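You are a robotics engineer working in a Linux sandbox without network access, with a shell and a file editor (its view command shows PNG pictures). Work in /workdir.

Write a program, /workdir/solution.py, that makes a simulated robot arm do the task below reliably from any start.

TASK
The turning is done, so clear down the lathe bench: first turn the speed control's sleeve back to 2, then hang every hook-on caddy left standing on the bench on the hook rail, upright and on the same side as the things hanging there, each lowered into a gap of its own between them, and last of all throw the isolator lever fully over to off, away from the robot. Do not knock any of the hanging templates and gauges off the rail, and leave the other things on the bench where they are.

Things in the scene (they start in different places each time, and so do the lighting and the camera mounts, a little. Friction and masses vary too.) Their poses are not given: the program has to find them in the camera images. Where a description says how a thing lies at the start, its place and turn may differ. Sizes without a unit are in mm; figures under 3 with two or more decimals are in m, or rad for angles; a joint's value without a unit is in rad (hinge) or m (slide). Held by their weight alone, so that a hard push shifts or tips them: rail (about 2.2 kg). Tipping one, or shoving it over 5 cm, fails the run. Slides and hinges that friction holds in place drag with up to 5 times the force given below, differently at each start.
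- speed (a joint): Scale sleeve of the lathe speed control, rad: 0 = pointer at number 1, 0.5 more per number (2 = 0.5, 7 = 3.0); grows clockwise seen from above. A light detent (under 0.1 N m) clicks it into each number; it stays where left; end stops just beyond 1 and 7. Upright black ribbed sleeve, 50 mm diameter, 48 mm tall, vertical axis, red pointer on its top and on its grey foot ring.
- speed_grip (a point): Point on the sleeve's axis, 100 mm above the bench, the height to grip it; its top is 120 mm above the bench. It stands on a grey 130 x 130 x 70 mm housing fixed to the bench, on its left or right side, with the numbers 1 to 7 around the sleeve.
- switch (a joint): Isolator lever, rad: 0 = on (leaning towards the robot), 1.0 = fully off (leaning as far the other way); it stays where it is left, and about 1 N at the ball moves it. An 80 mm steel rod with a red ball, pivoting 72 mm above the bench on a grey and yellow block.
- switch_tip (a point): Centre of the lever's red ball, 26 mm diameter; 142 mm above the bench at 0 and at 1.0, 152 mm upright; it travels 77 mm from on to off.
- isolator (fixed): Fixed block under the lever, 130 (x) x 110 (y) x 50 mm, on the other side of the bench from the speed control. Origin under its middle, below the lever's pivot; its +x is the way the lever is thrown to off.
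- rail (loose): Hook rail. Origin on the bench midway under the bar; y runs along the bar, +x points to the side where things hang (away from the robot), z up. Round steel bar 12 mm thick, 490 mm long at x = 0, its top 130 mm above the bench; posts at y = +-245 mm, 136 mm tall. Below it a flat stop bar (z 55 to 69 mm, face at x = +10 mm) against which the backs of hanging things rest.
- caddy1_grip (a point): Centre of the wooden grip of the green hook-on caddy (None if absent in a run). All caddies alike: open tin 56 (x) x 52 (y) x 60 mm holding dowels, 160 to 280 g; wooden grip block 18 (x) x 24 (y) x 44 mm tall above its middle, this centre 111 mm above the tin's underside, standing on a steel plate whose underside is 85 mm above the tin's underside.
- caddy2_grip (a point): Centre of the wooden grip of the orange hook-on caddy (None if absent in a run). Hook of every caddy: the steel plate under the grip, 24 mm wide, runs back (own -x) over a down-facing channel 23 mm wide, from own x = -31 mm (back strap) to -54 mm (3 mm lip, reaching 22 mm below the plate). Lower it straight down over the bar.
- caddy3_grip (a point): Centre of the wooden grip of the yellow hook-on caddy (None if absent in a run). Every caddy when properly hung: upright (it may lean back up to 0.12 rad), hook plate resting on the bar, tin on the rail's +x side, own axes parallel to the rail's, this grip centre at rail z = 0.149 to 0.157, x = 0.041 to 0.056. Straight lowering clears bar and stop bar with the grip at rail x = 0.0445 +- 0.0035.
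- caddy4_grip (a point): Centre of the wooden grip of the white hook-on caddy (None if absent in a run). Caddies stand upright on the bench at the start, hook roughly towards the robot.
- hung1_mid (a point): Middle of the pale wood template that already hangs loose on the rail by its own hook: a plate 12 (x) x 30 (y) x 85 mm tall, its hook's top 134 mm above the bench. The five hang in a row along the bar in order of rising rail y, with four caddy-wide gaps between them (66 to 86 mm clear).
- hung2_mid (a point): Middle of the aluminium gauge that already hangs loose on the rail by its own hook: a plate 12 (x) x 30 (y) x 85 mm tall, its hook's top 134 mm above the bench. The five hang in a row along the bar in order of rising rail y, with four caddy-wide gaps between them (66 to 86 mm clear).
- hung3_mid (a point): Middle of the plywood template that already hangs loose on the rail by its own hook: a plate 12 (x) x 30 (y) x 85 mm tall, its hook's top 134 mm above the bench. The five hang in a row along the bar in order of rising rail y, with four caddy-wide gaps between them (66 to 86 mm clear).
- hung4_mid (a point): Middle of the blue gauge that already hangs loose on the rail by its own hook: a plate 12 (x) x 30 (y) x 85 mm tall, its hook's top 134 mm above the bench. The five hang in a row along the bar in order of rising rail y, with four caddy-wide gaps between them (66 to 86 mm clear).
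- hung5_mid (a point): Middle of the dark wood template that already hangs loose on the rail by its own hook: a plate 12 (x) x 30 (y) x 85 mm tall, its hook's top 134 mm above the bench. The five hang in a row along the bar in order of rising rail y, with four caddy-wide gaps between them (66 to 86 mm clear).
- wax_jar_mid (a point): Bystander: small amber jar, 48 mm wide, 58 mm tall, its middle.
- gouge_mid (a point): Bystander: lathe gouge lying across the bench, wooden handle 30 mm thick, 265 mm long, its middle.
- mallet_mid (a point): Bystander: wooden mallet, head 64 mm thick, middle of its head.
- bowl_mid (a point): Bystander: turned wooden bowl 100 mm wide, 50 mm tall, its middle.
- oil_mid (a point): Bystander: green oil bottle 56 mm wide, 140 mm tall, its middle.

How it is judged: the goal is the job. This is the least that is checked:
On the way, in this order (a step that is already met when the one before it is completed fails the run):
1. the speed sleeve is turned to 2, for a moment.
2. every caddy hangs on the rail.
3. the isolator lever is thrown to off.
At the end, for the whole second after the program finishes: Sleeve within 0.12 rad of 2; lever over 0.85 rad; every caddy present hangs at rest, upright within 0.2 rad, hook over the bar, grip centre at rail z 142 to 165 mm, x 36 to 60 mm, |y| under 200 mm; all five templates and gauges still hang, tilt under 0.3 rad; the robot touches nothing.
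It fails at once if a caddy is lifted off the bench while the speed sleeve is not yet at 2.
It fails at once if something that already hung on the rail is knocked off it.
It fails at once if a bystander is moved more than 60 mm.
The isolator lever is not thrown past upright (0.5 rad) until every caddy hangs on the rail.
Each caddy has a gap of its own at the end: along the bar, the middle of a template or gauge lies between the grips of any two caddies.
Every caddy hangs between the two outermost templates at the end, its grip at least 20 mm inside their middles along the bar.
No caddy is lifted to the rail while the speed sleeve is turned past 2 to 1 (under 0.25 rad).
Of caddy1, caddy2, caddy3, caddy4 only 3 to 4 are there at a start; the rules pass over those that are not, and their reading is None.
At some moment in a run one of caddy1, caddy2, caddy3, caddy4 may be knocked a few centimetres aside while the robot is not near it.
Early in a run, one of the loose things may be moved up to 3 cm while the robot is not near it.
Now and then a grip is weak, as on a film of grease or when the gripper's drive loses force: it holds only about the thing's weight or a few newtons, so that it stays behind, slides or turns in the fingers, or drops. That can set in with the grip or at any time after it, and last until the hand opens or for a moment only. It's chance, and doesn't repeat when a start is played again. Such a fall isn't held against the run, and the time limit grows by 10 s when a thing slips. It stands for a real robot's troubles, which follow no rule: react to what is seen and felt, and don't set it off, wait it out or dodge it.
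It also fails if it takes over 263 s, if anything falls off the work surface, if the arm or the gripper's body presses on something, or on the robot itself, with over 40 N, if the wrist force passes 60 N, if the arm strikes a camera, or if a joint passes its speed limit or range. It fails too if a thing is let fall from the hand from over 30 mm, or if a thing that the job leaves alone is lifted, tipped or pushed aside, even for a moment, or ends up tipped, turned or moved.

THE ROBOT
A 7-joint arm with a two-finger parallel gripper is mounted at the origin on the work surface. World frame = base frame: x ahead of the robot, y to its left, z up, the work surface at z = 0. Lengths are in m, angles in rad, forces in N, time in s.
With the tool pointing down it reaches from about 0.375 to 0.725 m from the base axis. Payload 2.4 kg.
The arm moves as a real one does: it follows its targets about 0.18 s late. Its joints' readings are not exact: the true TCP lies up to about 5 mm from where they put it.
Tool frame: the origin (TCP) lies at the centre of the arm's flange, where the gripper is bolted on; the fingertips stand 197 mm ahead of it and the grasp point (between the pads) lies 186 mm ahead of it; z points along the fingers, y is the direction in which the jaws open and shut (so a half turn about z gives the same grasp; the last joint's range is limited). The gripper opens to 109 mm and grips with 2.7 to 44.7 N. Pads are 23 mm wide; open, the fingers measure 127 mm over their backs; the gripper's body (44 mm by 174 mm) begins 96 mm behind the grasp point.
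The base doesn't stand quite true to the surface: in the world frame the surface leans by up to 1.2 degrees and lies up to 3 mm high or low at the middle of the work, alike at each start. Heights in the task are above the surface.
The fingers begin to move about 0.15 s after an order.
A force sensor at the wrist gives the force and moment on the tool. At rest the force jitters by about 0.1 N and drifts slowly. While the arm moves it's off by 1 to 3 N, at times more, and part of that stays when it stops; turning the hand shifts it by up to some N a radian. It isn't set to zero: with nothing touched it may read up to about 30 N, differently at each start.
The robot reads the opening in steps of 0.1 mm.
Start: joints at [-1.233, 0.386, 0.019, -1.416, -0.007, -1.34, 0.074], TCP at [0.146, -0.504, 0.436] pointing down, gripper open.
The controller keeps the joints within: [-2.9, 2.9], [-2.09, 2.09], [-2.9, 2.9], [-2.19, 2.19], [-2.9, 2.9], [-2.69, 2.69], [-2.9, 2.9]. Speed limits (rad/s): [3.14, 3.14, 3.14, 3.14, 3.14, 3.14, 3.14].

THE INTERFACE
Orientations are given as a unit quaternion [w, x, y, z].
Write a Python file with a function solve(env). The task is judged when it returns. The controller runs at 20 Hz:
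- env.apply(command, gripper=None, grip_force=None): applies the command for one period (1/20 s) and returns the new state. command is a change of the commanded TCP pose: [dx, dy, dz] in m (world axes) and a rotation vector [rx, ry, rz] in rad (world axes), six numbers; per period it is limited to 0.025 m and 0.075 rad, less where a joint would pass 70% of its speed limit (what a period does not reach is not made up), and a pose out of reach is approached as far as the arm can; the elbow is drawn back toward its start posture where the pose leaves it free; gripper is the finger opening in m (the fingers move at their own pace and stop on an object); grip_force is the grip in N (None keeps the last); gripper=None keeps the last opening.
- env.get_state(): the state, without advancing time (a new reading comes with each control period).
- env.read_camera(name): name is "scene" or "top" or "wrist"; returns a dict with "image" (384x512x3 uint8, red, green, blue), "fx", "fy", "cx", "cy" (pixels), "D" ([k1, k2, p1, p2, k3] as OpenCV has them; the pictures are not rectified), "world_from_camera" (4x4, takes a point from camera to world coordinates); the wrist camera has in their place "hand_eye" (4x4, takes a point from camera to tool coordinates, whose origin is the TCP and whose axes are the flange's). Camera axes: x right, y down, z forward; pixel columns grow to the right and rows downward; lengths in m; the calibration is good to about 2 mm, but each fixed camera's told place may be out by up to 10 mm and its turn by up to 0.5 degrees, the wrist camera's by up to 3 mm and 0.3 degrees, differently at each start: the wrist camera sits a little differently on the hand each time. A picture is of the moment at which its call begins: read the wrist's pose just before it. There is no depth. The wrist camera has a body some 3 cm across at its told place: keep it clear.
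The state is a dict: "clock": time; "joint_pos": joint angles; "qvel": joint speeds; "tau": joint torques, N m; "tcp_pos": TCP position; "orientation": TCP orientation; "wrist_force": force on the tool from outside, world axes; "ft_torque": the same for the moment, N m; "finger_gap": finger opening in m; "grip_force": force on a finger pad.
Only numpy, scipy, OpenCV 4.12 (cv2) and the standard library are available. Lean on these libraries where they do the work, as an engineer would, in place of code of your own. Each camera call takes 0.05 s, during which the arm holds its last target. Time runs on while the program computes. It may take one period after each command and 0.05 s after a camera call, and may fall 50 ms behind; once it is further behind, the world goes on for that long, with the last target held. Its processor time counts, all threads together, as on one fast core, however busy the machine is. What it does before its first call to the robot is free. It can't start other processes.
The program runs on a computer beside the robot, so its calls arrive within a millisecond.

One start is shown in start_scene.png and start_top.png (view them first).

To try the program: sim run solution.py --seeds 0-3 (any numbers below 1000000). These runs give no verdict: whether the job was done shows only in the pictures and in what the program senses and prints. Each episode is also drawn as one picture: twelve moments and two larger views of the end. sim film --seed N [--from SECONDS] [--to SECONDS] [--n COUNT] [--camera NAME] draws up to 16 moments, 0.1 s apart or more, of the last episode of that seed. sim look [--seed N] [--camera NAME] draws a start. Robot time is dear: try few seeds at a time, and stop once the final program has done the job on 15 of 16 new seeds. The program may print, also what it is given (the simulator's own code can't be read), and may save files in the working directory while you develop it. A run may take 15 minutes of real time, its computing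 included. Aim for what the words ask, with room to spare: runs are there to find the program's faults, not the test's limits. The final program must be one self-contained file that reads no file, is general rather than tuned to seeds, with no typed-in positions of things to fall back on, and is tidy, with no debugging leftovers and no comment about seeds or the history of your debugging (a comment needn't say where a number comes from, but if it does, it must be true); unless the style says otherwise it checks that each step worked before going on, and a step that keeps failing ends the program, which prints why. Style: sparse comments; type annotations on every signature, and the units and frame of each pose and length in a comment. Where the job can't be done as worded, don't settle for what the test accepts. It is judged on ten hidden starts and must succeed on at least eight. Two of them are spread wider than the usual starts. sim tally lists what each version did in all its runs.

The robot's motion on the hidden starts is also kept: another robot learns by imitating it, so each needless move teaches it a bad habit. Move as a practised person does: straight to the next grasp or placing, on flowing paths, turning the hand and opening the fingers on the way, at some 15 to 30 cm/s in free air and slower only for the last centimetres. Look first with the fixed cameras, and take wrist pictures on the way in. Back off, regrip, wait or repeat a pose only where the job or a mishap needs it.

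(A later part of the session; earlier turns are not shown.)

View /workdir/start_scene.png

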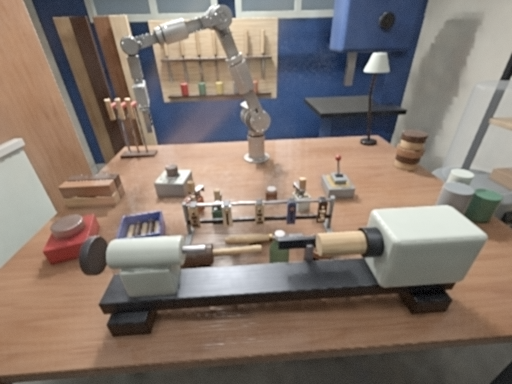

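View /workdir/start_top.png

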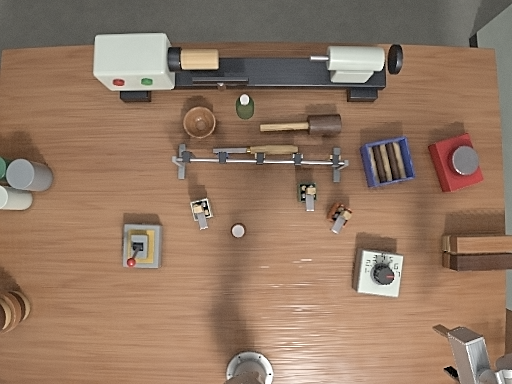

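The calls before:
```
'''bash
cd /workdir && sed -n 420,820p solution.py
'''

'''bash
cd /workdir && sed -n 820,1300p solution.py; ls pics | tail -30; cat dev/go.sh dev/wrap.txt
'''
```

```text
    """Refine a matched pose in a top picture, which tells nothing of height or tilt."""
    found = fit(view, shape, Estimate(pose, spread(0.005, 0.0005, 0.001, 0.1)), (2, 1, 1))
    return replace(rough(shape, found.pose), support=found.support)


def find_bar(view: View, rail: Array) -> Array:
    """A matched rail pose moved onto the middle line of its grey bar."""
    grey = view.tone(view.plan_view(rail, 124 * MM, (16, 190), MM), "grey")
    xs, ys = np.arange(-16, 17) * MM, np.arange(-190, 191) * MM
    widths = grey.sum(0)
    bare = np.abs(widths - np.median(widths)) < 2.5
    slope, shift = theilslopes((xs @ grey[:, bare] / (widths[bare] + 1e-6))[::3], ys[bare][::3], method="joint")[:2]
    return rail @ make_pose([shift, 0, 0], -slope)


def find_hooks(view: View, rail: Array) -> Array:
    """Rail y (m) of the dark template hooks, rising."""
    strip = view.plan_view(rail, 134 * MM, (3, 236), MM)
    peaks, properties = find_peaks(uniform_filter1d(-strip.mean((0, 2)), 18), distance=70, prominence=5)
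    return (np.sort(peaks[np.argsort(-properties["prominences"])[:5]]) - 236) * MM


def read_dial(view: View, dial: Array) -> Optional[float]:
    """The sleeve's angle on its scale (rad), from the red pointer on its top."""
    redness = cv2.cvtColor(view.plan_view(dial, 120 * MM, (24, 24), MM), cv2.COLOR_RGB2Lab)[..., 1].astype(np.float32)
    redness = (redness - np.median(redness)) * cv2.circle(np.zeros_like(redness), (24, 24), 22, 1, -1)
    if redness.max() < 8:
        return None
    moments = cv2.moments(np.maximum(redness - 0.5 * redness.max(), 0))
    towards = np.arctan2(moments["m10"] / moments["m00"] - 24, moments["m01"] / moments["m00"] - 24)
    axis = np.arctan2(2 * moments["mu11"], moments["mu02"] - moments["mu20"]) / 2
    return 1.5 - wrap(towards + wrap(2 * (axis - towards)) / 2)


def read_lever(view: View, isolator: Array) -> Optional[float]:
    """The lever's angle (rad), from where its red ball is."""
    angles = np.arange(-0.1, 1.11, 0.02)
    pixels, jacobian = view.project(carry(isolator, [ball_at(angle) for angle in angles]))
    scales = np.linalg.svd(jacobian, compute_uv=False)[:, -1]
    disc = np.r_[ring(0.9 * BALL_RADIUS, 16), ring(0.5 * BALL_RADIUS, 8)]
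    track = (pixels[:, None] + scales[:, None, None] * disc).astype(np.float32)
    redness = view.tone(cv2.remap(view.image, track, None, cv2.INTER_LINEAR), "red").mean(1)
    return float(angles[redness > redness.max() - 0.05].mean()) if redness.max() > 0.4 else None


@dataclass(eq=False)
class Thing:
    """What is known of one thing; `fixed_at` is the clock (s) of the wrist camera's last fix on it."""
    shape: Shape
    pattern: Pattern
    estimate: Estimate
    least_seen: float = 0.7  # share of the shape that must be in view
    yaw_reach: float = 0.3
    fixed_at: float = -np.inf

    @property
    def pose(self) -> Array:
        return self.estimate.pose

    @property
    def place(self) -> Array:
        return self.estimate.pose[:3, 3]

    def follow(self, view: View, clock: float, others: Sequence["Thing"] = ()) -> None:
        """Update from a wrist picture, searching around if the thing is not where it was."""
        if view.shows(carry(self.pose, self.shape.points)).mean() < self.least_seen:
            return
        found = fit(view, self.shape, self.estimate.loosened(DRIFT))
        if found.support < 0.68 or not np.isfinite(self.fixed_at):
            for match in self.look_around(view, others):
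                if match.support > found.support + 0.05:
                    found = match
        if found.support >= 0.58:
            self.estimate, self.fixed_at = found, clock

    def look_around(self, view: View, others: Sequence["Thing"]) -> list[Estimate]:
        pattern = [(z, tone, points[view.shows(carry(self.pose, np.c_[points, np.full(len(points), z)] * MM))])
                   for z, tone, points in self.pattern]
        pattern = [group for group in pattern if len(group[2]) >= 3]
        if not pattern:
            return []
        reach = 0.07 if others else 0.04
        matches = search(view, pattern, self.pose, (reach, reach), np.linspace(-1, 1, 9) * self.yaw_reach, 2)
        return [fit(view, self.shape, replace(self.estimate.loosened(JUMP), pose=pose), (5, 4, 3, 2, 2))
                for score, pose in matches
                if score > max(0.05, 0.5 * matches[0][0])
                and all(other is self or apart(other.place, pose[:3, 3]) > 0.04 for other in others)]


# ---------------------------------------------------------------- motion

def to_polar(point: Array, yaw: float) -> Array:
    """Hand coordinates (radius m, bearing rad, z m, yaw rad) of a world grasp point (m) and hand yaw."""
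    return np.array([np.hypot(point[0], point[1]), bearing(point), point[2], yaw])


def to_point(polar: Array) -> Array:
    return np.array([polar[0] * np.cos(polar[1]), polar[0] * np.sin(polar[1]), polar[2]])


def timing(distance: float, speed: float, acceleration: float) -> tuple[float, float]:
    """Duration and ramp time (s) of a move over a distance (m or rad)."""
    ramp = max(min(speed / acceleration, np.sqrt(distance / acceleration)), 0.1)
    return max(distance / speed + ramp, 2 * ramp), ramp


@dataclass
class Stroke:
    """A smooth change of the hand coordinates. Strokes overlap and add up to a flowing path."""
    change: Array
    start: float
    duration: float
    ramp: float

    def progress(self, time: float) -> float:
        def ramped(t: float) -> float:
            if t >= self.ramp:
                return t - self.ramp / 2
            return max(0.0, t - self.ramp / np.pi * np.sin(np.pi * t / self.ramp)) / 2
        t = time - self.start
        return (ramped(t) - ramped(t - self.duration + self.ramp)) / (self.duration - self.ramp)


class Arm:
    """Moves the grasp point along strokes, hand pointing down, and trims out the tracking error."""

    def __init__(self, env: Any) -> None:
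        self.env = env
        self.state = env.get_state()
        self.sent = self.tool()  # the commanded TCP pose
        self.goal = to_polar(self.point(), yaw_of(self.sent))
        self.strokes: list[Stroke] = []
        self.time = 0.0
        self.opening: Optional[float] = None
        self.trim, self.trimming = np.zeros(3), True  # m, world
        self.targets = deque([self.point()] * len(LAG), len(LAG))
        self.stepped_at = self.state["clock"]

    def tool(self) -> Array:
        pose = make_pose(self.state["tcp_pos"])
        pose[:3, :3] = Rotation.from_quat(self.state["orientation"], scalar_first=True).as_matrix()
        return pose

    def point(self) -> Array:
        """The measured grasp point (m, world)."""
        return carry(self.tool(), GRASP_POINT)

    def force(self) -> Array:
        """The wrist sensor's reading (N) in the tool frame, where its offset is steady."""
        return self.tool()[:3, :3].T @ self.state["wrist_force"]

    def planned(self, time: float) -> Array:
        return self.goal - sum((1 - stroke.progress(time)) * stroke.change for stroke in self.strokes)

    def level_left(self) -> float:
        """Level distance (m) that the plan has still to cover."""
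        return apart(to_point(self.planned(self.time)), to_point(self.goal))

    def yaw_left(self) -> float:
        return abs(self.planned(self.time)[3] - self.goal[3])

    def time_left(self) -> float:
        return max((stroke.start + stroke.duration - self.time for stroke in self.strokes), default=0.0)

    def stroke_to(self, point: Array, yaw: float, speed: float = SPEED) -> Stroke:
        """A stroke from the present goal to a world grasp point (m) and hand yaw (rad), starting now."""
        change = to_polar(point, yaw) - self.goal
        distance = np.linalg.norm(change[:3] * [1, self.goal[0] + change[0] / 2, 1])
        duration, ramp = max(timing(distance, speed, ACCELERATION),
                             timing(abs(change[3]), TURN_SPEED, TURN_ACCELERATION))
        return Stroke(change, self.time, duration, ramp)

    def add(self, stroke: Stroke) -> Stroke:
        self.strokes.append(stroke)
        self.goal = self.goal + stroke.change
        return stroke

    def go_level(self, point: Array, yaw: float, speed: float = SPEED) -> Stroke:
        """Head for a world point's x and y (m) and a hand yaw (rad)."""
        return self.add(self.stroke_to(np.r_[point[:2], self.goal[2]], yaw, speed))

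    def go_height(self, z: float, speed: float = SPEED) -> Stroke:
        """Head for a world z (m)."""
        return self.add(self.stroke_to(np.r_[to_point(self.goal)[:2], z], self.goal[3], speed))

    def halt(self) -> None:
        """Drop the plan and stay at the last target."""
        self.goal, self.strokes = self.planned(self.time), []

    def step(self, lead: float = 0.0) -> None:
        """Send one period of the plan, `lead` (s) ahead of time if the target will then be held for a picture."""
        held = round((self.env.get_state()["clock"] - self.stepped_at) / PERIOD)
        self.targets.extendleft([self.targets[0]] * min(held, len(LAG)))
        self.time += PERIOD * (1 + min(held, 1))
        self.strokes = [stroke for stroke in self.strokes if stroke.start + stroke.duration > self.time]
        polar = self.planned(self.time + lead)
        # Beyond the reach of an upright hand, the hand leans outwards about its grasp point.
        reach = np.sqrt(ARM_SPAN ** 2 - (polar[2] + WRIST_TO_GRASP - SHOULDER_HEIGHT) ** 2)
        lean = np.clip((polar[0] - reach) / WRIST_TO_GRASP, 0, 0.4)
        turn = (Rotation.from_rotvec(lean * np.array([np.sin(polar[1]), -np.cos(polar[1]), 0]))
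                * Rotation.from_euler("xz", [np.pi, polar[3]]))
        shift = to_point(polar) + self.trim - turn.apply(GRASP_POINT) - self.sent[:3, 3]
        twist = (turn * Rotation.from_matrix(self.sent[:3, :3]).inv()).as_rotvec()
        shift *= min(1.0, 0.0245 / (np.linalg.norm(shift) + 1e-12))
        twist *= min(1.0, 0.074 / (np.linalg.norm(twist) + 1e-12))
        self.state = self.env.apply(np.r_[shift, twist], gripper=self.opening, grip_force=GRIP_FORCE)
        self.stepped_at = self.state["clock"]
        self.sent[:3, 3] += shift
        self.sent[:3, :3] = Rotation.from_rotvec(twist).as_matrix() @ self.sent[:3, :3]
        self.targets.appendleft(carry(self.sent, GRASP_POINT))
        if self.trimming:
            # Joint friction makes brief errors, mostly about the base axis, that a quick trim would only enlarge.
            error = np.clip(LAG @ np.array(self.targets) - self.point(), -0.03, 0.03) - self.trim
            radial = np.array([np.cos(polar[1]), np.sin(polar[1]), 0.0])
            self.trim += 0.025 * error + (0.08 * (error @ radial) * radial if self.level_left() < 2 * MM else 0.0)

    def run(self, until: Callable[[], bool], look: Optional[Callable[[], None]] = None, limit: float = 8.0) -> bool:
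        """Follow the plan until a condition holds, calling `look` every 0.25 s; False after `limit` (s)."""
        end, count = self.time + limit, 0
        while not until():
            if self.time > end:
                return False
            looking = look is not None and count % 4 == 0
            self.step(PERIOD / 2 if looking else 0.0)
            if looking:
                look()
            count += 1
        return True

    def wait(self, duration: float) -> None:
        end = self.time + duration - 1e-6
        self.run(lambda: self.time > end)

    def near_goal(self, tolerance: float) -> bool:
        """Whether the measured grasp point is within a tolerance (m) of the goal."""
        return bool(np.linalg.norm(self.point() - to_point(self.goal)) < tolerance)

    def close(self) -> float:
        """Close the fingers until they stop; the opening (m) then."""
        self.opening, gaps = 0.0, deque(maxlen=2)

        def stopped() -> bool:
            gaps.append(self.state["finger_gap"])
            return self.state["grip_force"] > 0.6 * GRIP_FORCE and abs(gaps[0] - gaps[-1]) < 0.3 * MM
        self.run(stopped, limit=1.0)
        return self.state["finger_gap"]

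    def release(self, opening: float) -> None:
        """Open the fingers towards an opening (m), waiting only until they are clear of what they held."""
        clear = min(self.state["finger_gap"] + 5 * MM, opening - 2 * MM)
        self.opening = opening
        if not self.run(lambda: self.state["finger_gap"] > clear, limit=2.0):
            raise Failure("the fingers do not open")


# ---------------------------------------------------------------- the job

class Job:
    def __init__(self, env: Any) -> None:
        self.env = env
        self.arm = Arm(env)
        self.top_shift = np.zeros(3)  # m, world: brings the top camera into line with the wrist camera
        self.standing: list[Thing] = []
        self.hung: dict[int, Thing] = {}  # by gap
        self.inspected: set[int] = set()  # gaps that were checked again from close by
        self.held: Optional[Array] = None  # pose of the carried caddy in the tool frame
        self.carry_height = CRUISE  # m, world z of the grasp point with a caddy
        self.bystanders: list[tuple[Array, float, float]] = []  # world place, radius, height (m)
        self.total = 0
        self.setting = 3.0  # rad: the end of the scale, until the pointer has been read
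        self.calibrate_wrist()
        self.survey()

    # ---- looking

    def calibrate_wrist(self) -> None:
        """Find where the wrist camera really sits from how it sees the finger pads."""
        shot = self.env.read_camera("wrist")
        pads = fit(View(shot, shot["hand_eye"]), pad_shape(self.arm.state["finger_gap"]),
                   Estimate(np.eye(4), spread(0.003, 0.003, 1e-4, 1e-4)), (6, 4, 3, 2, 2))
        self.hand_eye = np.linalg.inv(pads.pose) @ shot["hand_eye"] if pads.support > 0.6 else shot["hand_eye"]

    def wrist_view(self) -> View:
        self.arm.state = self.env.get_state()
        tool = self.arm.tool()
        return View(self.env.read_camera("wrist"), tool @ self.hand_eye,
                    [(hand_shape(self.arm.state["finger_gap"]), tool)])

    def top_view(self) -> View:
        tool = self.arm.tool()
        links = Shape().solid(-100, np.hypot(*tool[:2, 3]) / MM + 60, -75, 75, 300, 700)
        shot = self.env.read_camera("top")
        return View(shot, make_pose(self.top_shift) @ shot["world_from_camera"],
                    [(links, make_pose([0, 0, 0], bearing(tool[:3, 3]))),
                     (hand_shape(self.arm.state["finger_gap"]), tool)])

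    def work_area(self) -> tuple[Array, tuple[float, float]]:
        """Centre pose and half sizes (m, world) of the bench within the arm's reach."""
        return make_pose([0.5, 0.0, self.top_shift[2]]), (0.3, 0.6)

    def survey(self) -> None:
        view, area = self.top_view(), self.work_area()
        found = []
        for name, shape, pattern in (("speed control", DIAL, DIAL_PATTERN), ("isolator", ISOLATOR, ISOLATOR_PATTERN)):
            matches = search(view, pattern, *area, np.arange(-0.77, 0.78, 0.11), 2, 4 * MM)
            fits = [(score, fit_from_afar(view, shape, pose)) for score, pose in matches]
            score, estimate = max(fits, key=lambda match: match[0] * match[1].support)
            if score < 0.15:
                raise Failure(f"the {name} is not to be seen")
            found.append(Thing(shape, pattern, estimate))
        self.dial, self.isolator = found
        self.rail = self.find_rail(view, area[0], (0.25, 0.25), 0.45)
        if self.rail is None:
            raise Failure("the rail with its five templates is not to be seen")
        self.find_bystanders(view)
        self.find_caddies(view, 1.2, 4)
        if self.total < 3:
            raise Failure(f"only {self.total} caddies are to be seen")

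    def find_rail(self, view: View, frame: Array, reach: Sequence[float], yaw_reach: float) -> Optional[Thing]:
        """The rail within `reach` (m) and `yaw_reach` (rad) of a frame; also notes where its hooks are."""
        score, pose = search(view, RAIL_PATTERN, frame, reach, np.arange(-yaw_reach, yaw_reach, 0.015))[0]
        pose = find_bar(view, pose)
        hooks = find_hooks(view, pose)
        if score < 0.3 or len(hooks) < 5 or np.abs(np.diff(hooks) - 0.106).max() > 0.022:
            return None
        self.hooks, shape = hooks, rail_shape(hooks)  # m, rail y
        return Thing(shape, hook_pattern(hooks), rough(shape, pose), 0.12, 0.04)

    def find_caddies(self, view: View, yaw_reach: float, most: int) -> None:
        """Bring the list of standing caddies up to date; those that are hidden stay as they were."""
        fits = [(score, fit_from_afar(view, CADDY, pose)) for score, pose in
                search(view, CADDY_PATTERN, *self.work_area(), np.arange(-yaw_reach, yaw_reach, 0.12), 7)]
        found = []
        for score, estimate in fits:
            place = estimate.pose[:3, 3]
            on_rail = carry(np.linalg.inv(self.rail.pose), place)
            if (score * estimate.support > 0.15 and view.shows(carry(estimate.pose, CADDY.points)).mean() > 0.8
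                    and (abs(on_rail[0]) > 0.03 or abs(on_rail[1]) > 0.28)
                    and all(apart(place, other.place) > 0.04 for other in self.hung.values())):
                found.append(estimate)
        unseen = list(self.standing)
        for estimate in sorted(found, key=lambda new: min((apart(new.pose[:3, 3], old.place) for old in unseen),
                                                          default=0.0)):
            nearest = min(unseen, key=lambda old: apart(estimate.pose[:3, 3], old.place), default=None)
            moved = np.inf if nearest is None else apart(estimate.pose[:3, 3], nearest.place)
            if moved < 0.1:
                unseen.remove(nearest)
                if moved > 0.012 or not np.isfinite(nearest.fixed_at):
                    nearest.estimate, nearest.fixed_at = estimate, -np.inf
            elif len(self.standing) + len(self.hung) < most:
                self.standing.append(Thing(CADDY, CADDY_PATTERN, estimate, 0.55, 0.5))
        self.total = max(self.total, len(self.standing) + len(self.hung))

    def find_bystanders(self, view: View) -> None:
        """The bystanders tall enough to be in the way of a hanging caddy."""
        area = self.rail.pose @ make_pose([0.08, 0, 0]), (0.12, 0.28)
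        self.bystanders = []
        for pattern, least, radius, height in ((JAR_PATTERN, 0.6, 0.024, 0.058), (BOTTLE_PATTERN, 0.6, 0.028, 0.14)):
            score, pose = search(view, pattern, *area, [0.0])[0]
            if score > least:
                self.bystanders.append((pose[:3, 3], radius, height))
        plan = cv2.cvtColor(view.plan_view(area[0], 0.05, (60, 140), 2 * MM), cv2.COLOR_RGB2GRAY)
        circles = cv2.HoughCircles(plan, cv2.HOUGH_GRADIENT, 1, 100, param1=40, param2=18, minRadius=23, maxRadius=26)
        if circles is not None:
            column, row = circles[0, 0, :2]
            self.bystanders.append((carry(area[0], [(row - 60) * 2 * MM, (column - 140) * 2 * MM, 0]), 0.05, 0.05))

    def update_rail(self, view: View) -> None:
        """See whether the rail or the bystanders have moved, if the top camera has a clear view of the rail."""
        if view.shows(carry(self.rail.pose, self.rail.shape.points)).mean() > 0.95:
            self.rail = self.find_rail(view, self.rail.pose, (0.05, 0.05), 0.15) or self.rail
            self.find_bystanders(view)

    def release_and_look(self, opening: float) -> None:
        """Open the fingers to an opening (m), using the time they take to see what has moved on the bench."""
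        self.arm.opening = opening
        self.arm.step()
        view = self.top_view()
        if not np.isfinite(self.rail.fixed_at):
            self.update_rail(view)
        self.find_caddies(view, 1.2, self.total if np.isfinite(self.rail.fixed_at) else 4)
        self.arm.release(opening)

    def watch(self, *things: Thing) -> None:
        """Take a wrist picture and update the given things."""
        view = self.wrist_view()
        view.blockers += [(CADDY, caddy.pose) for caddy in self.hung.values() if caddy not in things]
        for thing in things:
            neighbours = [*self.standing, *self.hung.values()] if thing in self.standing else []
            thing.follow(view, self.arm.state["clock"], neighbours)

    def just_seen(self, thing: Thing) -> bool:
        return self.arm.state["clock"] - thing.fixed_at < 0.6

    # ---- the empty hand

    def reach(self, thing: Thing, spot: Array, twist: float, opening: float, also: Sequence[Thing] = ()) -> bool:
        """Bring the grasp point down on a spot (m, the thing's frame), the hand yawed by `twist` (rad) from the
        thing, with the fingers at `opening` (m), watching it and `also` other things; False if it is not found."""
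        arm = self.arm
```

```text
        arm = self.arm
        arm.trimming = True
        yaw = yaw_of(thing.pose) + twist

        def steer() -> None:
            self.watch(thing, *also)
            arm.go_level(carry(thing.pose, spot), yaw + wrap(yaw_of(thing.pose) + twist - yaw))

        def steer_down() -> None:
            steer()
            arm.go_height(carry(thing.pose, spot)[2])

        def lined_up() -> bool:
            return (self.just_seen(thing) and arm.level_left() < 0.03 and arm.state["finger_gap"] > opening - 0.02
                    and arm.yaw_left() < 0.25)

        if apart(to_point(arm.goal), carry(thing.pose, spot)) > 0.008 or not self.just_seen(thing):
            leave_at = min(arm.point()[2] + 0.05, CRUISE - 0.015)  # the fingertips are then above what they held
            arm.go_height(CRUISE, SPEED if arm.goal[2] < CRUISE else 0.05)
            arm.run(lambda: arm.planned(arm.time)[2] >= leave_at)
        arm.opening = opening
        arm.go_level(carry(thing.pose, spot), yaw)
        if not arm.run(lined_up, steer, arm.time_left() + 1.5):
            return False
        arm.go_height(carry(thing.pose, spot)[2], 0.17)
        arm.run(lambda: arm.point()[2] < arm.goal[2] + 0.035, steer_down, 3.0)
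        return arm.run(lambda: arm.near_goal(9 * MM), limit=2.0)

    def grasp_twist(self, pose: Array, yaw: float) -> float:
        """Hand yaw (rad) from a thing's own that puts the jaws along its x, the nearer way to a world `yaw`."""
        own, facing = yaw_of(pose), bearing(pose[:3, 3])
        twists = [twist for twist in np.pi * np.array([-1.5, -0.5, 0.5, 1.5]) if abs(own + twist - facing) < TWIST_LIMIT]
        return min(twists, key=lambda twist: abs(own + twist - yaw))

    # ---- the speed control

    def read_setting(self) -> None:
        setting = read_dial(self.wrist_view(), self.dial.pose)
        if setting is None:
            raise Failure("the speed control's pointer is not to be seen from the wrist")
        self.setting = setting

    def set_speed(self) -> None:
        arm, from_top = self.arm, self.dial.place.copy()
        yaw = self.turning_yaw()
        if not self.reach(self.dial, SLEEVE_GRASP, yaw - yaw_of(self.dial.pose), 0.075):
            raise Failure("could not line up on the speed control")
        self.top_shift = self.dial.place - from_top
        for thing in (self.isolator, self.rail, *self.standing):
            thing.pose[:3, 3] += self.top_shift
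        self.bystanders = [(place + self.top_shift, radius, height) for place, radius, height in self.bystanders]
        for _ in range(TRIES):
            if abs(arm.close() - 0.05) < 0.008:
                self.turn_sleeve()
            self.release_and_look(0.07)
            self.read_setting()
            if abs(self.setting - SLEEVE_TARGET) < 0.07:
                return
            print(f"The sleeve stands at {self.setting:.2f} rad: gripping it again.")
            arm.go_level(carry(self.dial.pose, SLEEVE_GRASP), self.turning_yaw())
            arm.run(lambda: not arm.strokes)
        raise Failure("the speed sleeve will not go to 2")

    def turning_yaw(self) -> float:
        """The nearest world hand yaw (rad) from which the wrist can make the whole turn."""
        facing, turn = bearing(self.dial.place), self.setting - SLEEVE_TARGET
        return float(np.clip(self.arm.goal[3], facing - TWIST_LIMIT + max(0.0, 0.2 - turn),
                             facing + TWIST_LIMIT - max(0.0, turn + 0.2)))

    def turn_sleeve(self) -> None:
        """Turn the gripped sleeve to 2, giving up early if it stays behind the fingers."""
        arm = self.arm
        arm.trimming = False
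        self.read_setting()
        start, setting = yaw_of(arm.tool()), self.setting

        def slipped() -> bool:
            return behind > 0.25

        def check() -> None:
            nonlocal behind
            self.read_setting()
            behind = abs(wrap(self.setting - setting + yaw_of(arm.tool()) - start))

        behind = 0.0
        arm.go_level(to_point(arm.goal), arm.goal[3] + self.setting - SLEEVE_TARGET)
        arm.run(lambda: slipped() or not arm.strokes, check)
        arm.halt()
        arm.run(lambda: abs(wrap(yaw_of(arm.tool()) - arm.goal[3])) < 0.02, limit=0.4)

    # ---- the caddies

    def hung_pose(self, gap: int) -> Array:
        """Where a caddy belongs in a gap: in the middle, or as far off it as is safe if a bystander is close."""
        low, high = (self.hooks + self.rail.estimate.slides)[gap:gap + 2]
        slack = max(0.0, (high - low) / 2 - 0.015 - TIN[1] - 0.006)
        poses = [self.rail.pose @ make_pose([HUNG_X, (low + high) / 2 + share * slack, HUNG_Z]) for share in (0, -1, 1)]
        return min(poses, key=lambda pose: round(self.crowding(pose, 0.005), 3))

    def crowding(self, pose: Array, wanted: float) -> float:
        """By how much (m) the bystanders come closer than `wanted` (m) to the tin of a caddy at a pose."""
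        return sum(max(0.0, wanted - clearance(pose, place, radius)) for place, radius, _ in self.bystanders)

    def choose(self) -> tuple[Thing, int]:
        """The next caddy and its gap: the start of the shortest round that keeps clear of other things."""
        poses = {gap: self.hung_pose(gap) for gap in range(len(self.hooks) - 1) if gap not in self.hung}
        crowding = {gap: self.crowding(pose, 0.015) for gap, pose in poses.items()}
        in_way = {(caddy, gap): clearance(pose, caddy.place, 0.065) < 0
                  for caddy in self.standing for gap, pose in poses.items()}
        start = to_point(self.arm.goal)

        def cost(plan: tuple[Sequence[Thing], Sequence[int]]) -> float:
            total, here = 0.0, start
            for index, (caddy, gap) in enumerate(zip(*plan)):
                total += apart(here, caddy.place) + 100 * crowding[gap]
                here = poses[gap][:3, 3]
                total += 1.5 * apart(caddy.place, here) + 10 * sum(in_way[later, gap] for later in plan[0][index + 1:])
            return total + apart(here, self.isolator.place)

        order, gaps = min(((order, gaps) for order in permutations(self.standing)
                           for gaps in permutations(poses, len(order))), key=cost)
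        return order[0], gaps[0]

    def hang_all(self) -> None:
        mishaps = 0
        while len(self.hung) < self.total:
            if not self.standing:
                raise Failure("a caddy has fallen over or stands where it cannot be picked up")
            caddy, gap = self.choose()
            try:
                self.pick(caddy)
                self.lift_and_carry(caddy, gap)
                self.hook_on(caddy, gap)
                mishaps = 0
            except Mishap as trouble:
                print(f"At {self.arm.state['clock']:.1f} s {trouble}: recovering.")
                self.recover(caddy, gap)
                mishaps += 1
                if mishaps >= TRIES:
                    raise Failure(f"{mishaps} tries at a caddy failed, the last because {trouble}") from None

    def pick(self, caddy: Thing) -> None:
        arm = self.arm
        twist = self.grasp_twist(caddy.pose, arm.goal[3])
        if not self.reach(caddy, CADDY_GRASP, twist, CADDY_OPENING, [self.rail]):
            raise Mishap("a caddy was not where it had been")
        if abs(arm.close() - 0.018) > 0.004:
            raise Mishap("the fingers missed the grip")
        grip = carry(np.linalg.inv(arm.tool()) @ caddy.pose, CADDY_GRASP) * [1, 0, 1]  # the jaws centre it
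        self.held = make_pose(grip, twist) @ np.diag([1.0, -1.0, -1.0, 1.0]) @ make_pose(-CADDY_GRASP)

    def follow_held(self) -> None:
        """Take a wrist picture and update the rail and how the caddy sits in the hand."""
        view, tool = self.wrist_view(), self.arm.tool()
        jaws = np.outer(tool[:3, 1], tool[:3, 1])  # the caddy can only slide across the jaws' axis and turn about it
        covariance = block_diag(0.0007 ** 2 * jaws + 0.003 ** 2 * (np.eye(3) - jaws),
                                0.006 ** 2 * np.eye(3) + 0.03 ** 2 * jaws)
        fits = [fit(view, CADDY, Estimate(tool @ self.held, covariance))]
        if fits[0].support < 0.65:
            fits += [fit(view, CADDY, Estimate(tool @ make_pose([0, 0, sag]) @ self.held, covariance))
                     for sag in (0.007, 0.014, 0.021, 0.028)]
        found = max(fits, key=lambda estimate: estimate.support)
        self.sup = found.support  # DBG
        if found.support > 0.5:
            self.held = np.linalg.inv(tool) @ found.pose
        view.blockers += [(CADDY, tool @ self.held)] + [(CADDY, caddy.pose) for caddy in self.hung.values()]
        self.rail.follow(view, self.arm.state["clock"])

    def sag(self) -> float:
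        """How far (m) the caddy has slid down in the fingers."""
        return float(carry(self.held, CADDY_GRASP)[2] - GRASP_POINT[2])

    def check_held(self) -> None:
        if self.arm.state["finger_gap"] < 0.012:
            raise Mishap("the caddy left the fingers")
        if abs(self.held[2, 1]) > 0.09:
            raise Mishap("the caddy turned in the fingers")

    def hand_over(self, gap: int) -> tuple[Array, float]:
        """World grasp point (m) and hand yaw (rad) that put the held caddy's plate on the bar in a gap."""
        yaw = yaw_of(self.rail.pose) + np.copysign(np.pi / 2, self.held[1, 0])
        offset = Rotation.from_euler("xz", [np.pi, yaw]).apply(carry(self.held, HOOK_SEAT) - GRASP_POINT)
        return carry(self.hung_pose(gap), HOOK_SEAT) - offset, yaw

    def clearing_heights(self, across: Stroke, caddy: Thing, times: Array) -> Array:
        """World z (m) that the grasp point must keep above at the given times (s) of a level stroke."""
        discs = [(carry(self.rail.pose, [0.005, y, 0]), 0.02, RAIL_TOP) for y in np.arange(-0.24, 0.25, 0.02)]
        discs += [(other.place, 0.02, HUNG_TOP) for other in self.hung.values()]
        discs += [(other.place, 0.06, 0.133) for other in self.standing if other is not caddy]
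        discs += [(carry(self.isolator.pose, ball_at(0.0)), 0.02, LEVER_TOP), (self.isolator.place, 0.085, 0.09),
                  (self.dial.place, 0.03, 0.12), (self.dial.place, 0.095, 0.07), *self.bystanders]
        places, radii, tops = (np.array(column) for column in zip(*discs))
        body = carry(self.held, [[0, 0, 0], [-0.04, 0, 0]]) * [1, -1, 0]  # middles of tin and hook, seen from above
        heights = []
        for time in times:
            polar = self.arm.goal + across.progress(across.start + time) * across.change
            centres = carry(make_pose(to_point(polar), polar[3]), body)
            room = np.linalg.norm(centres[:, None, :2] - places[:, :2], axis=2) - radii - [[0.046], [0.03]]
            heights.append(tops[(room < 0).any(0)].max(initial=0.07))
        return np.array(heights) + self.rail.place[2] + HEADROOM + CADDY_GRASP[2]

    def lift_and_carry(self, caddy: Thing, gap: int) -> None:
        """Raise the caddy and swing it over its gap, rounding the corner as far as the things about allow."""
        arm = self.arm
        point, yaw = self.hand_over(gap)
        across = arm.stroke_to(np.r_[point[:2], arm.goal[2]], yaw)
        times = np.arange(0.15, across.duration + PERIOD, PERIOD)
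        needed = self.clearing_heights(across, caddy, times)
        start, calm = arm.goal[2], arm.force()[2]
        self.carry_height = max(needed.max(), self.rail.place[2] + RAIL_TOP + HEADROOM + CADDY_GRASP[2])
        lift = arm.go_height(self.carry_height, 0.22)
        delay = next(delay for delay in np.arange(0, lift.duration + 2 * PERIOD, PERIOD) if all(
            start + lift.change[2] * lift.progress(lift.start + delay + time) > z - 3 * MM
            for time, z in zip(times, needed)))

        def lifted() -> bool:
            self.check_held()
            if self.sag() > 7 * MM or arm.state["grip_force"] < 0.5 * GRIP_FORCE:
                raise Mishap("the grip on the caddy gave way")
            if arm.force()[2] - calm > 16.0:
                raise Mishap("the caddy caught on something")
            return arm.time >= lift.start + delay

        def steer() -> None:
            self.follow_held()
            arm.go_level(*self.hand_over(gap))
            arm.go_height(self.carry_height + max(0.0, self.sag()))

        def over_gap() -> bool:
            self.check_held()
            return arm.state["clock"] - self.rail.fixed_at < 1.0 and arm.level_left() < 4 * MM and arm.yaw_left() < 0.05

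        arm.run(lifted, self.follow_held)
        arm.add(replace(across, start=arm.time))
        if not arm.run(over_gap, steer, across.duration + 2.0):
            raise Mishap("the rail was not where it had been")

    def lower(self, gap: int) -> bool:
        """Lower the caddy until its plate rests on the bar; False if it meets something sooner."""
        arm = self.arm
        forces = deque([arm.force()[2]], 11)  # N, along the fingers
        errs = []  # DBG

        def height() -> float:
            return arm.point()[2] - self.hand_over(gap)[0][2]

        def steer() -> None:
            self.follow_held()
            point, yaw = self.hand_over(gap)
            arm.go_level(point, yaw)
            arm.go_height(point[2] + 8 * MM)

        def pressed() -> bool:
            self.check_held()
            errs.append(np.r_[(arm.point() - self.hand_over(gap)[0]) @ self.rail.pose[:3, :3]] / MM)  # DBG
            forces.append(arm.force()[2])
            return np.median(forces) - forces[-1] > (2.5 if height() < 10 * MM else 5.0)  # noisier at speed

        arm.go_height(self.hand_over(gap)[0][2] + 8 * MM, 0.14)
        arm.run(lambda: pressed() or arm.planned(arm.time)[2] < arm.goal[2] + 8 * MM, steer, 3.0)
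        arm.trimming = False
        if not pressed():
            arm.go_height(arm.goal[2] - 17 * MM, 0.022)
            arm.run(lambda: pressed() or height() < -6 * MM, limit=1.5)
        print("DBG touch %.1f" % (height() / MM), round(np.median(forces) - forces[-1], 1), "y", [round(f([0] + [e[1] for e in errs if e[2] < 85]), 1) for f in (np.min, np.max)], "x", [round(f([0] + [e[0] for e in errs if e[2] < 28]), 1) for f in (np.min, np.max)], "held", np.round(self.held[:3, 3] / MM, 1), round(self.sup, 2), "rail", np.round(self.rail.place / MM), round(self.rail.estimate.support, 2), "yaw %.1f r %.3f" % (arm.goal[3], arm.goal[0]), end=" ")
        arm.halt()
        arm.goal[2] = arm.point()[2]
        return height() < 11 * MM

    def hook_on(self, caddy: Thing, gap: int) -> None:
        arm = self.arm
        if not self.lower(gap):
            print("The caddy met something on the way down: raising it to line up again.")
            arm.trimming = True
            arm.go_height(arm.goal[2] + 0.025)
            arm.run(lambda: not arm.strokes, self.follow_held)
            if not self.lower(gap):
                raise Mishap("the caddy would not go down on the bar")
        caddy.estimate, self.held = rough(CADDY, arm.tool() @ self.held), None
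        self.release_and_look(CADDY_OPENING)
        arm.go_height(CRUISE)
        arm.run(lambda: arm.planned(arm.time)[2] > CRUISE - 0.025)
        if not arm.run(lambda: self.hangs(caddy, gap), limit=0.6):
            raise Mishap("the caddy did not stay on the bar")
        self.standing.remove(caddy)
        self.hung[gap] = caddy

    def hangs(self, caddy: Thing, gap: int, shifts: Sequence[float] = (0.0,)) -> bool:
        """Whether a wrist picture shows a caddy hanging properly, near its last pose or shifted along the bar (m)."""
        view = self.wrist_view()
        starts = [caddy.pose @ make_pose([0, shift, 0]) @ resting_pose(slide * MM)
                  for shift in shifts for slide in range(-3, 6, 2)]
        found = max((fit(view, CADDY, Estimate(start, spread(0.003, 0.003, 0.03, 0.03))) for start in starts),
                    key=lambda estimate: estimate.support)
        local = np.linalg.inv(self.hung_pose(gap)) @ found.pose
        x, y, z = carry(local, [0, 0, 0.111]) + [HUNG_X, 0, HUNG_Z]  # the grip in rail x and z, y from its place
        print("DBG hung %.1f: x %.1f y %.1f z %.1f tilt %.3f sup %.2f" % (self.arm.state["clock"], x / MM, y / MM, z / MM, tilt_of(local), found.support))
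        return found.support > 0.5 and 0.036 < x < 0.060 and abs(y) < 0.03 and 0.142 < z < 0.165 and tilt_of(local) < 0.19

    def recover(self, caddy: Thing, gap: int) -> None:
        """After a mishap: put down what is still held, and find out where the caddy now is."""
        arm = self.arm
        arm.halt()
        arm.trimming = True
        if self.held is not None and arm.state["finger_gap"] > 0.012:
            self.put_back(caddy)
        self.held = None
        arm.release(CADDY_OPENING)
        if apart(arm.point(), self.hung_pose(gap)[:3, 3]) < 0.025:
            if self.inspect_gap(caddy, gap):
                self.standing.remove(caddy)
                self.hung[gap] = caddy
                return
        elif arm.run(lambda: caddy.fixed_at >= arm.state["clock"], lambda: self.watch(caddy), 0.5):
            return
        self.standing.remove(caddy)
        self.look_again()

    def put_back(self, caddy: Thing) -> None:
        """Stand the held caddy on the bench where it came from."""
        arm = self.arm
        if apart(to_point(arm.goal), caddy.place) > 0.02:
            arm.go_height(self.carry_height + self.sag())
            arm.run(lambda: not arm.strokes)
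            arm.go_level(caddy.place, wrap(yaw_of(caddy.pose) + np.copysign(np.pi / 2, self.held[1, 0])))
            arm.run(lambda: arm.level_left() < 4 * MM)

        def steer() -> None:
            self.follow_held()
            arm.go_height(caddy.place[2] + CADDY_GRASP[2] + self.sag() + 2 * MM, 0.2)

        arm.go_height(caddy.place[2] + CADDY_GRASP[2] + self.sag() + 2 * MM, 0.2)
        arm.run(lambda: (arm.near_goal(4 * MM) and arm.time_left() < 0.25) or arm.state["finger_gap"] < 0.012,
                steer, 2.5)
        arm.halt()

    def move_empty(self, point: Array, yaw: float) -> None:
        """Take the empty hand up and over a world point (m) with a hand yaw (rad)."""
        arm = self.arm
        arm.go_height(max(CRUISE, arm.goal[2]))
        arm.run(lambda: arm.planned(arm.time)[2] > CRUISE - 0.015)
        arm.go_level(point, yaw)
        arm.run(lambda: arm.near_goal(0.01))

    def inspect_gap(self, caddy: Thing, gap: int) -> bool:
        """Look from close by whether a caddy hangs in a gap."""
        caddy.estimate = rough(CADDY, self.hung_pose(gap))
        self.move_empty(caddy.place, yaw_of(caddy.pose) + self.grasp_twist(caddy.pose, self.arm.goal[3]))
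        return self.arm.run(lambda: self.hangs(caddy, gap, np.arange(-15, 16, 5) * MM), limit=0.5)

    def look_again(self) -> None:
        """Swing the arm out of the top camera's way and look for the rail and for caddies at any yaw."""
        arm = self.arm
        for aside in np.array([-0.9, 0.9]) * np.copysign(1.0, arm.goal[1]):
            self.move_empty(to_point(np.array([0.42, aside, 0])), arm.goal[3] + aside - arm.goal[1])
            view = self.top_view()
            self.update_rail(view)
            self.find_caddies(view, np.pi, self.total)
            if len(self.standing) + len(self.hung) == self.total:
                return

    def all_still_hang(self) -> bool:
        """Check the hung caddies with the top camera, and any doubtful one from close by."""
        view, fine = self.top_view(), True
        for gap, caddy in list(self.hung.items()):
            rest = caddy.pose @ resting_pose(3 * MM)
            if gap in self.inspected or view.shows(carry(rest, CADDY.points)).mean() < 0.95:
                continue
            print("DBG top", gap, round(search(view, HUNG_PATTERN, rest, (0.012, 0.012), [0.0])[0][0], 2))
            if search(view, HUNG_PATTERN, rest, (0.012, 0.012), [0.0])[0][0] < 0.2:
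                fine = False
                if self.inspect_gap(caddy, gap):
                    self.inspected.add(gap)
                else:
                    print("A caddy has come off the rail.")
                    del self.hung[gap]
                    self.look_again()
                break
        return fine

    # ---- the isolator

    def reach_lever(self, angle: float) -> None:
        """Bring the closed fingers down behind the ball of the lever at an angle (rad)."""
        twist = self.grasp_twist(self.isolator.pose, self.arm.goal[3])
        if not self.reach(self.isolator, ball_at(angle) + BEHIND_BALL - [0.01, 0, 0.009], twist, 0.0):
            raise Failure("could not line up on the isolator lever")

    def push_lever(self) -> float:
        """Push the ball over with the back of the fingers and rise clear; the lever's angle (rad) then."""
        arm, frame = self.arm, self.isolator.pose
        end, calm = ball_at(1.0) + BEHIND_BALL, arm.force()
        arm.trimming = False
        push = arm.go_level(carry(frame, end - [0.008, 0, 0]), arm.goal[3], 0.11)
        # The fingers rise and sink with the ball, which would otherwise wedge under their friction.
        arm.add(Stroke(np.array([0, 0, 0.016, 0]), push.start + 0.1, 0.45 * push.duration, 0.15 * push.duration))
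        arm.add(Stroke(np.array([0, 0, -0.006, 0]), push.start + 0.7 * push.duration, 0.4, 0.2))
        arm.run(lambda: arm.level_left() < 6 * MM)
        arm.go_level(carry(frame, end + [0.004, 0, 0]), arm.goal[3], 0.03)
        arm.run(lambda: np.linalg.norm(arm.force() - calm) > 15.0
                or carry(np.linalg.inv(frame), arm.point())[0] > end[0] - 0.5 * MM, limit=1.0)
        print("DBG lever", np.round(carry(np.linalg.inv(frame), arm.point()) / MM, 1), np.round(arm.force() - calm, 1), end=" ")
        arm.halt()
        arm.go_level(carry(frame, end - [0.012, 0, 0]), arm.goal[3])
        arm.wait(0.15)
        arm.go_height(CRUISE)
        arm.run(lambda: arm.point()[2] > CRUISE - 0.01, limit=2.0)
        angle = read_lever(self.wrist_view(), frame)
        print("DBG angle", angle)
        if angle is None:
            raise Failure("the lever's ball is not to be seen")
        return angle

    def run(self) -> None:
        self.set_speed()
        for _ in range(TRIES):
            self.hang_all()
            self.reach_lever(0.0)
            if self.all_still_hang():
                break
        else:
            raise Failure("the caddies do not stay on the rail")
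        for _ in range(TRIES):
            angle = self.push_lever()
            if angle > 0.92:
                return
            print(f"The lever stands at {angle:.2f} rad: pushing it again.")
            self.reach_lever(angle)
        raise Failure("the isolator lever will not go over to off")


def solve(env: Any) -> None:
    try:
        job = Job(env)
        job.run()
        print(f"Done: speed at 2, {len(job.hung)} caddies hung, isolator off.")
    except Failure as failure:
        print(f"Stopped: {failure}.")
film_12_3.png
film_12_4.png
film_12_5.png
film_12_6.png
film_16_4.png
film_16_6.png
film_16_7.png
film_16_8.png
film_22_107.png
film_22_110.png
film_22_113.png
film_22_4.png
film_22_7.png
film_22_8.png
film_3_0.png
film_4_0.png
film_5_1.png
film_8_1.png
film_8_2.png
film_8_3.png
look_1.png
look_2.png
look_3.png
look_4.png
look_5.png
look_6.png
look_7.png
look_8.png
look_9.png
part_0_0.png
cd /workdir; cat solution.py dev/wrap.txt > dev/logged.py; sim run dev/logged.py --seeds $1


_solve = solve
np.set_printoptions(legacy="1.25",suppress=True)
class _Env:
    def __init__(s, env): s.e=env; s.log=[]; s.pics=[]
    def get_state(s): return s.e.get_state()
    def apply(s,c,gripper=None,grip_force=None):
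        if s.log and s.log[-1][2]['clock']>75: raise RuntimeError('dev time cap')
        st=s.e.apply(c,gripper=gripper,grip_force=grip_force); s.log.append((np.array(c),gripper,st)); return st
    def read_camera(s,n):
        st=s.e.get_state(); c=s.e.read_camera(n); s.pics.append((n,st,c)); return c
def solve(env):
    import pickle,time,traceback
    e=_Env(env)
    try: _solve(e)
    except Exception: print(traceback.format_exc())
    n='/workdir/dev/data/run_%d.pkl'%(int(time.time()*1000)%10**8); print(n, 'clock %.1f'%env.get_state()['clock'])
    for _,_,c in e.pics: c['image']=cv2.imencode('.jpg',c['image'][:,:,::-1],[cv2.IMWRITE_JPEG_QUALITY,99,cv2.IMWRITE_JPEG_SAMPLING_FACTOR,cv2.IMWRITE_JPEG_SAMPLING_FACTOR_444])[1]
    pickle.dump((e.log,e.pics),open(n,'wb'))
```

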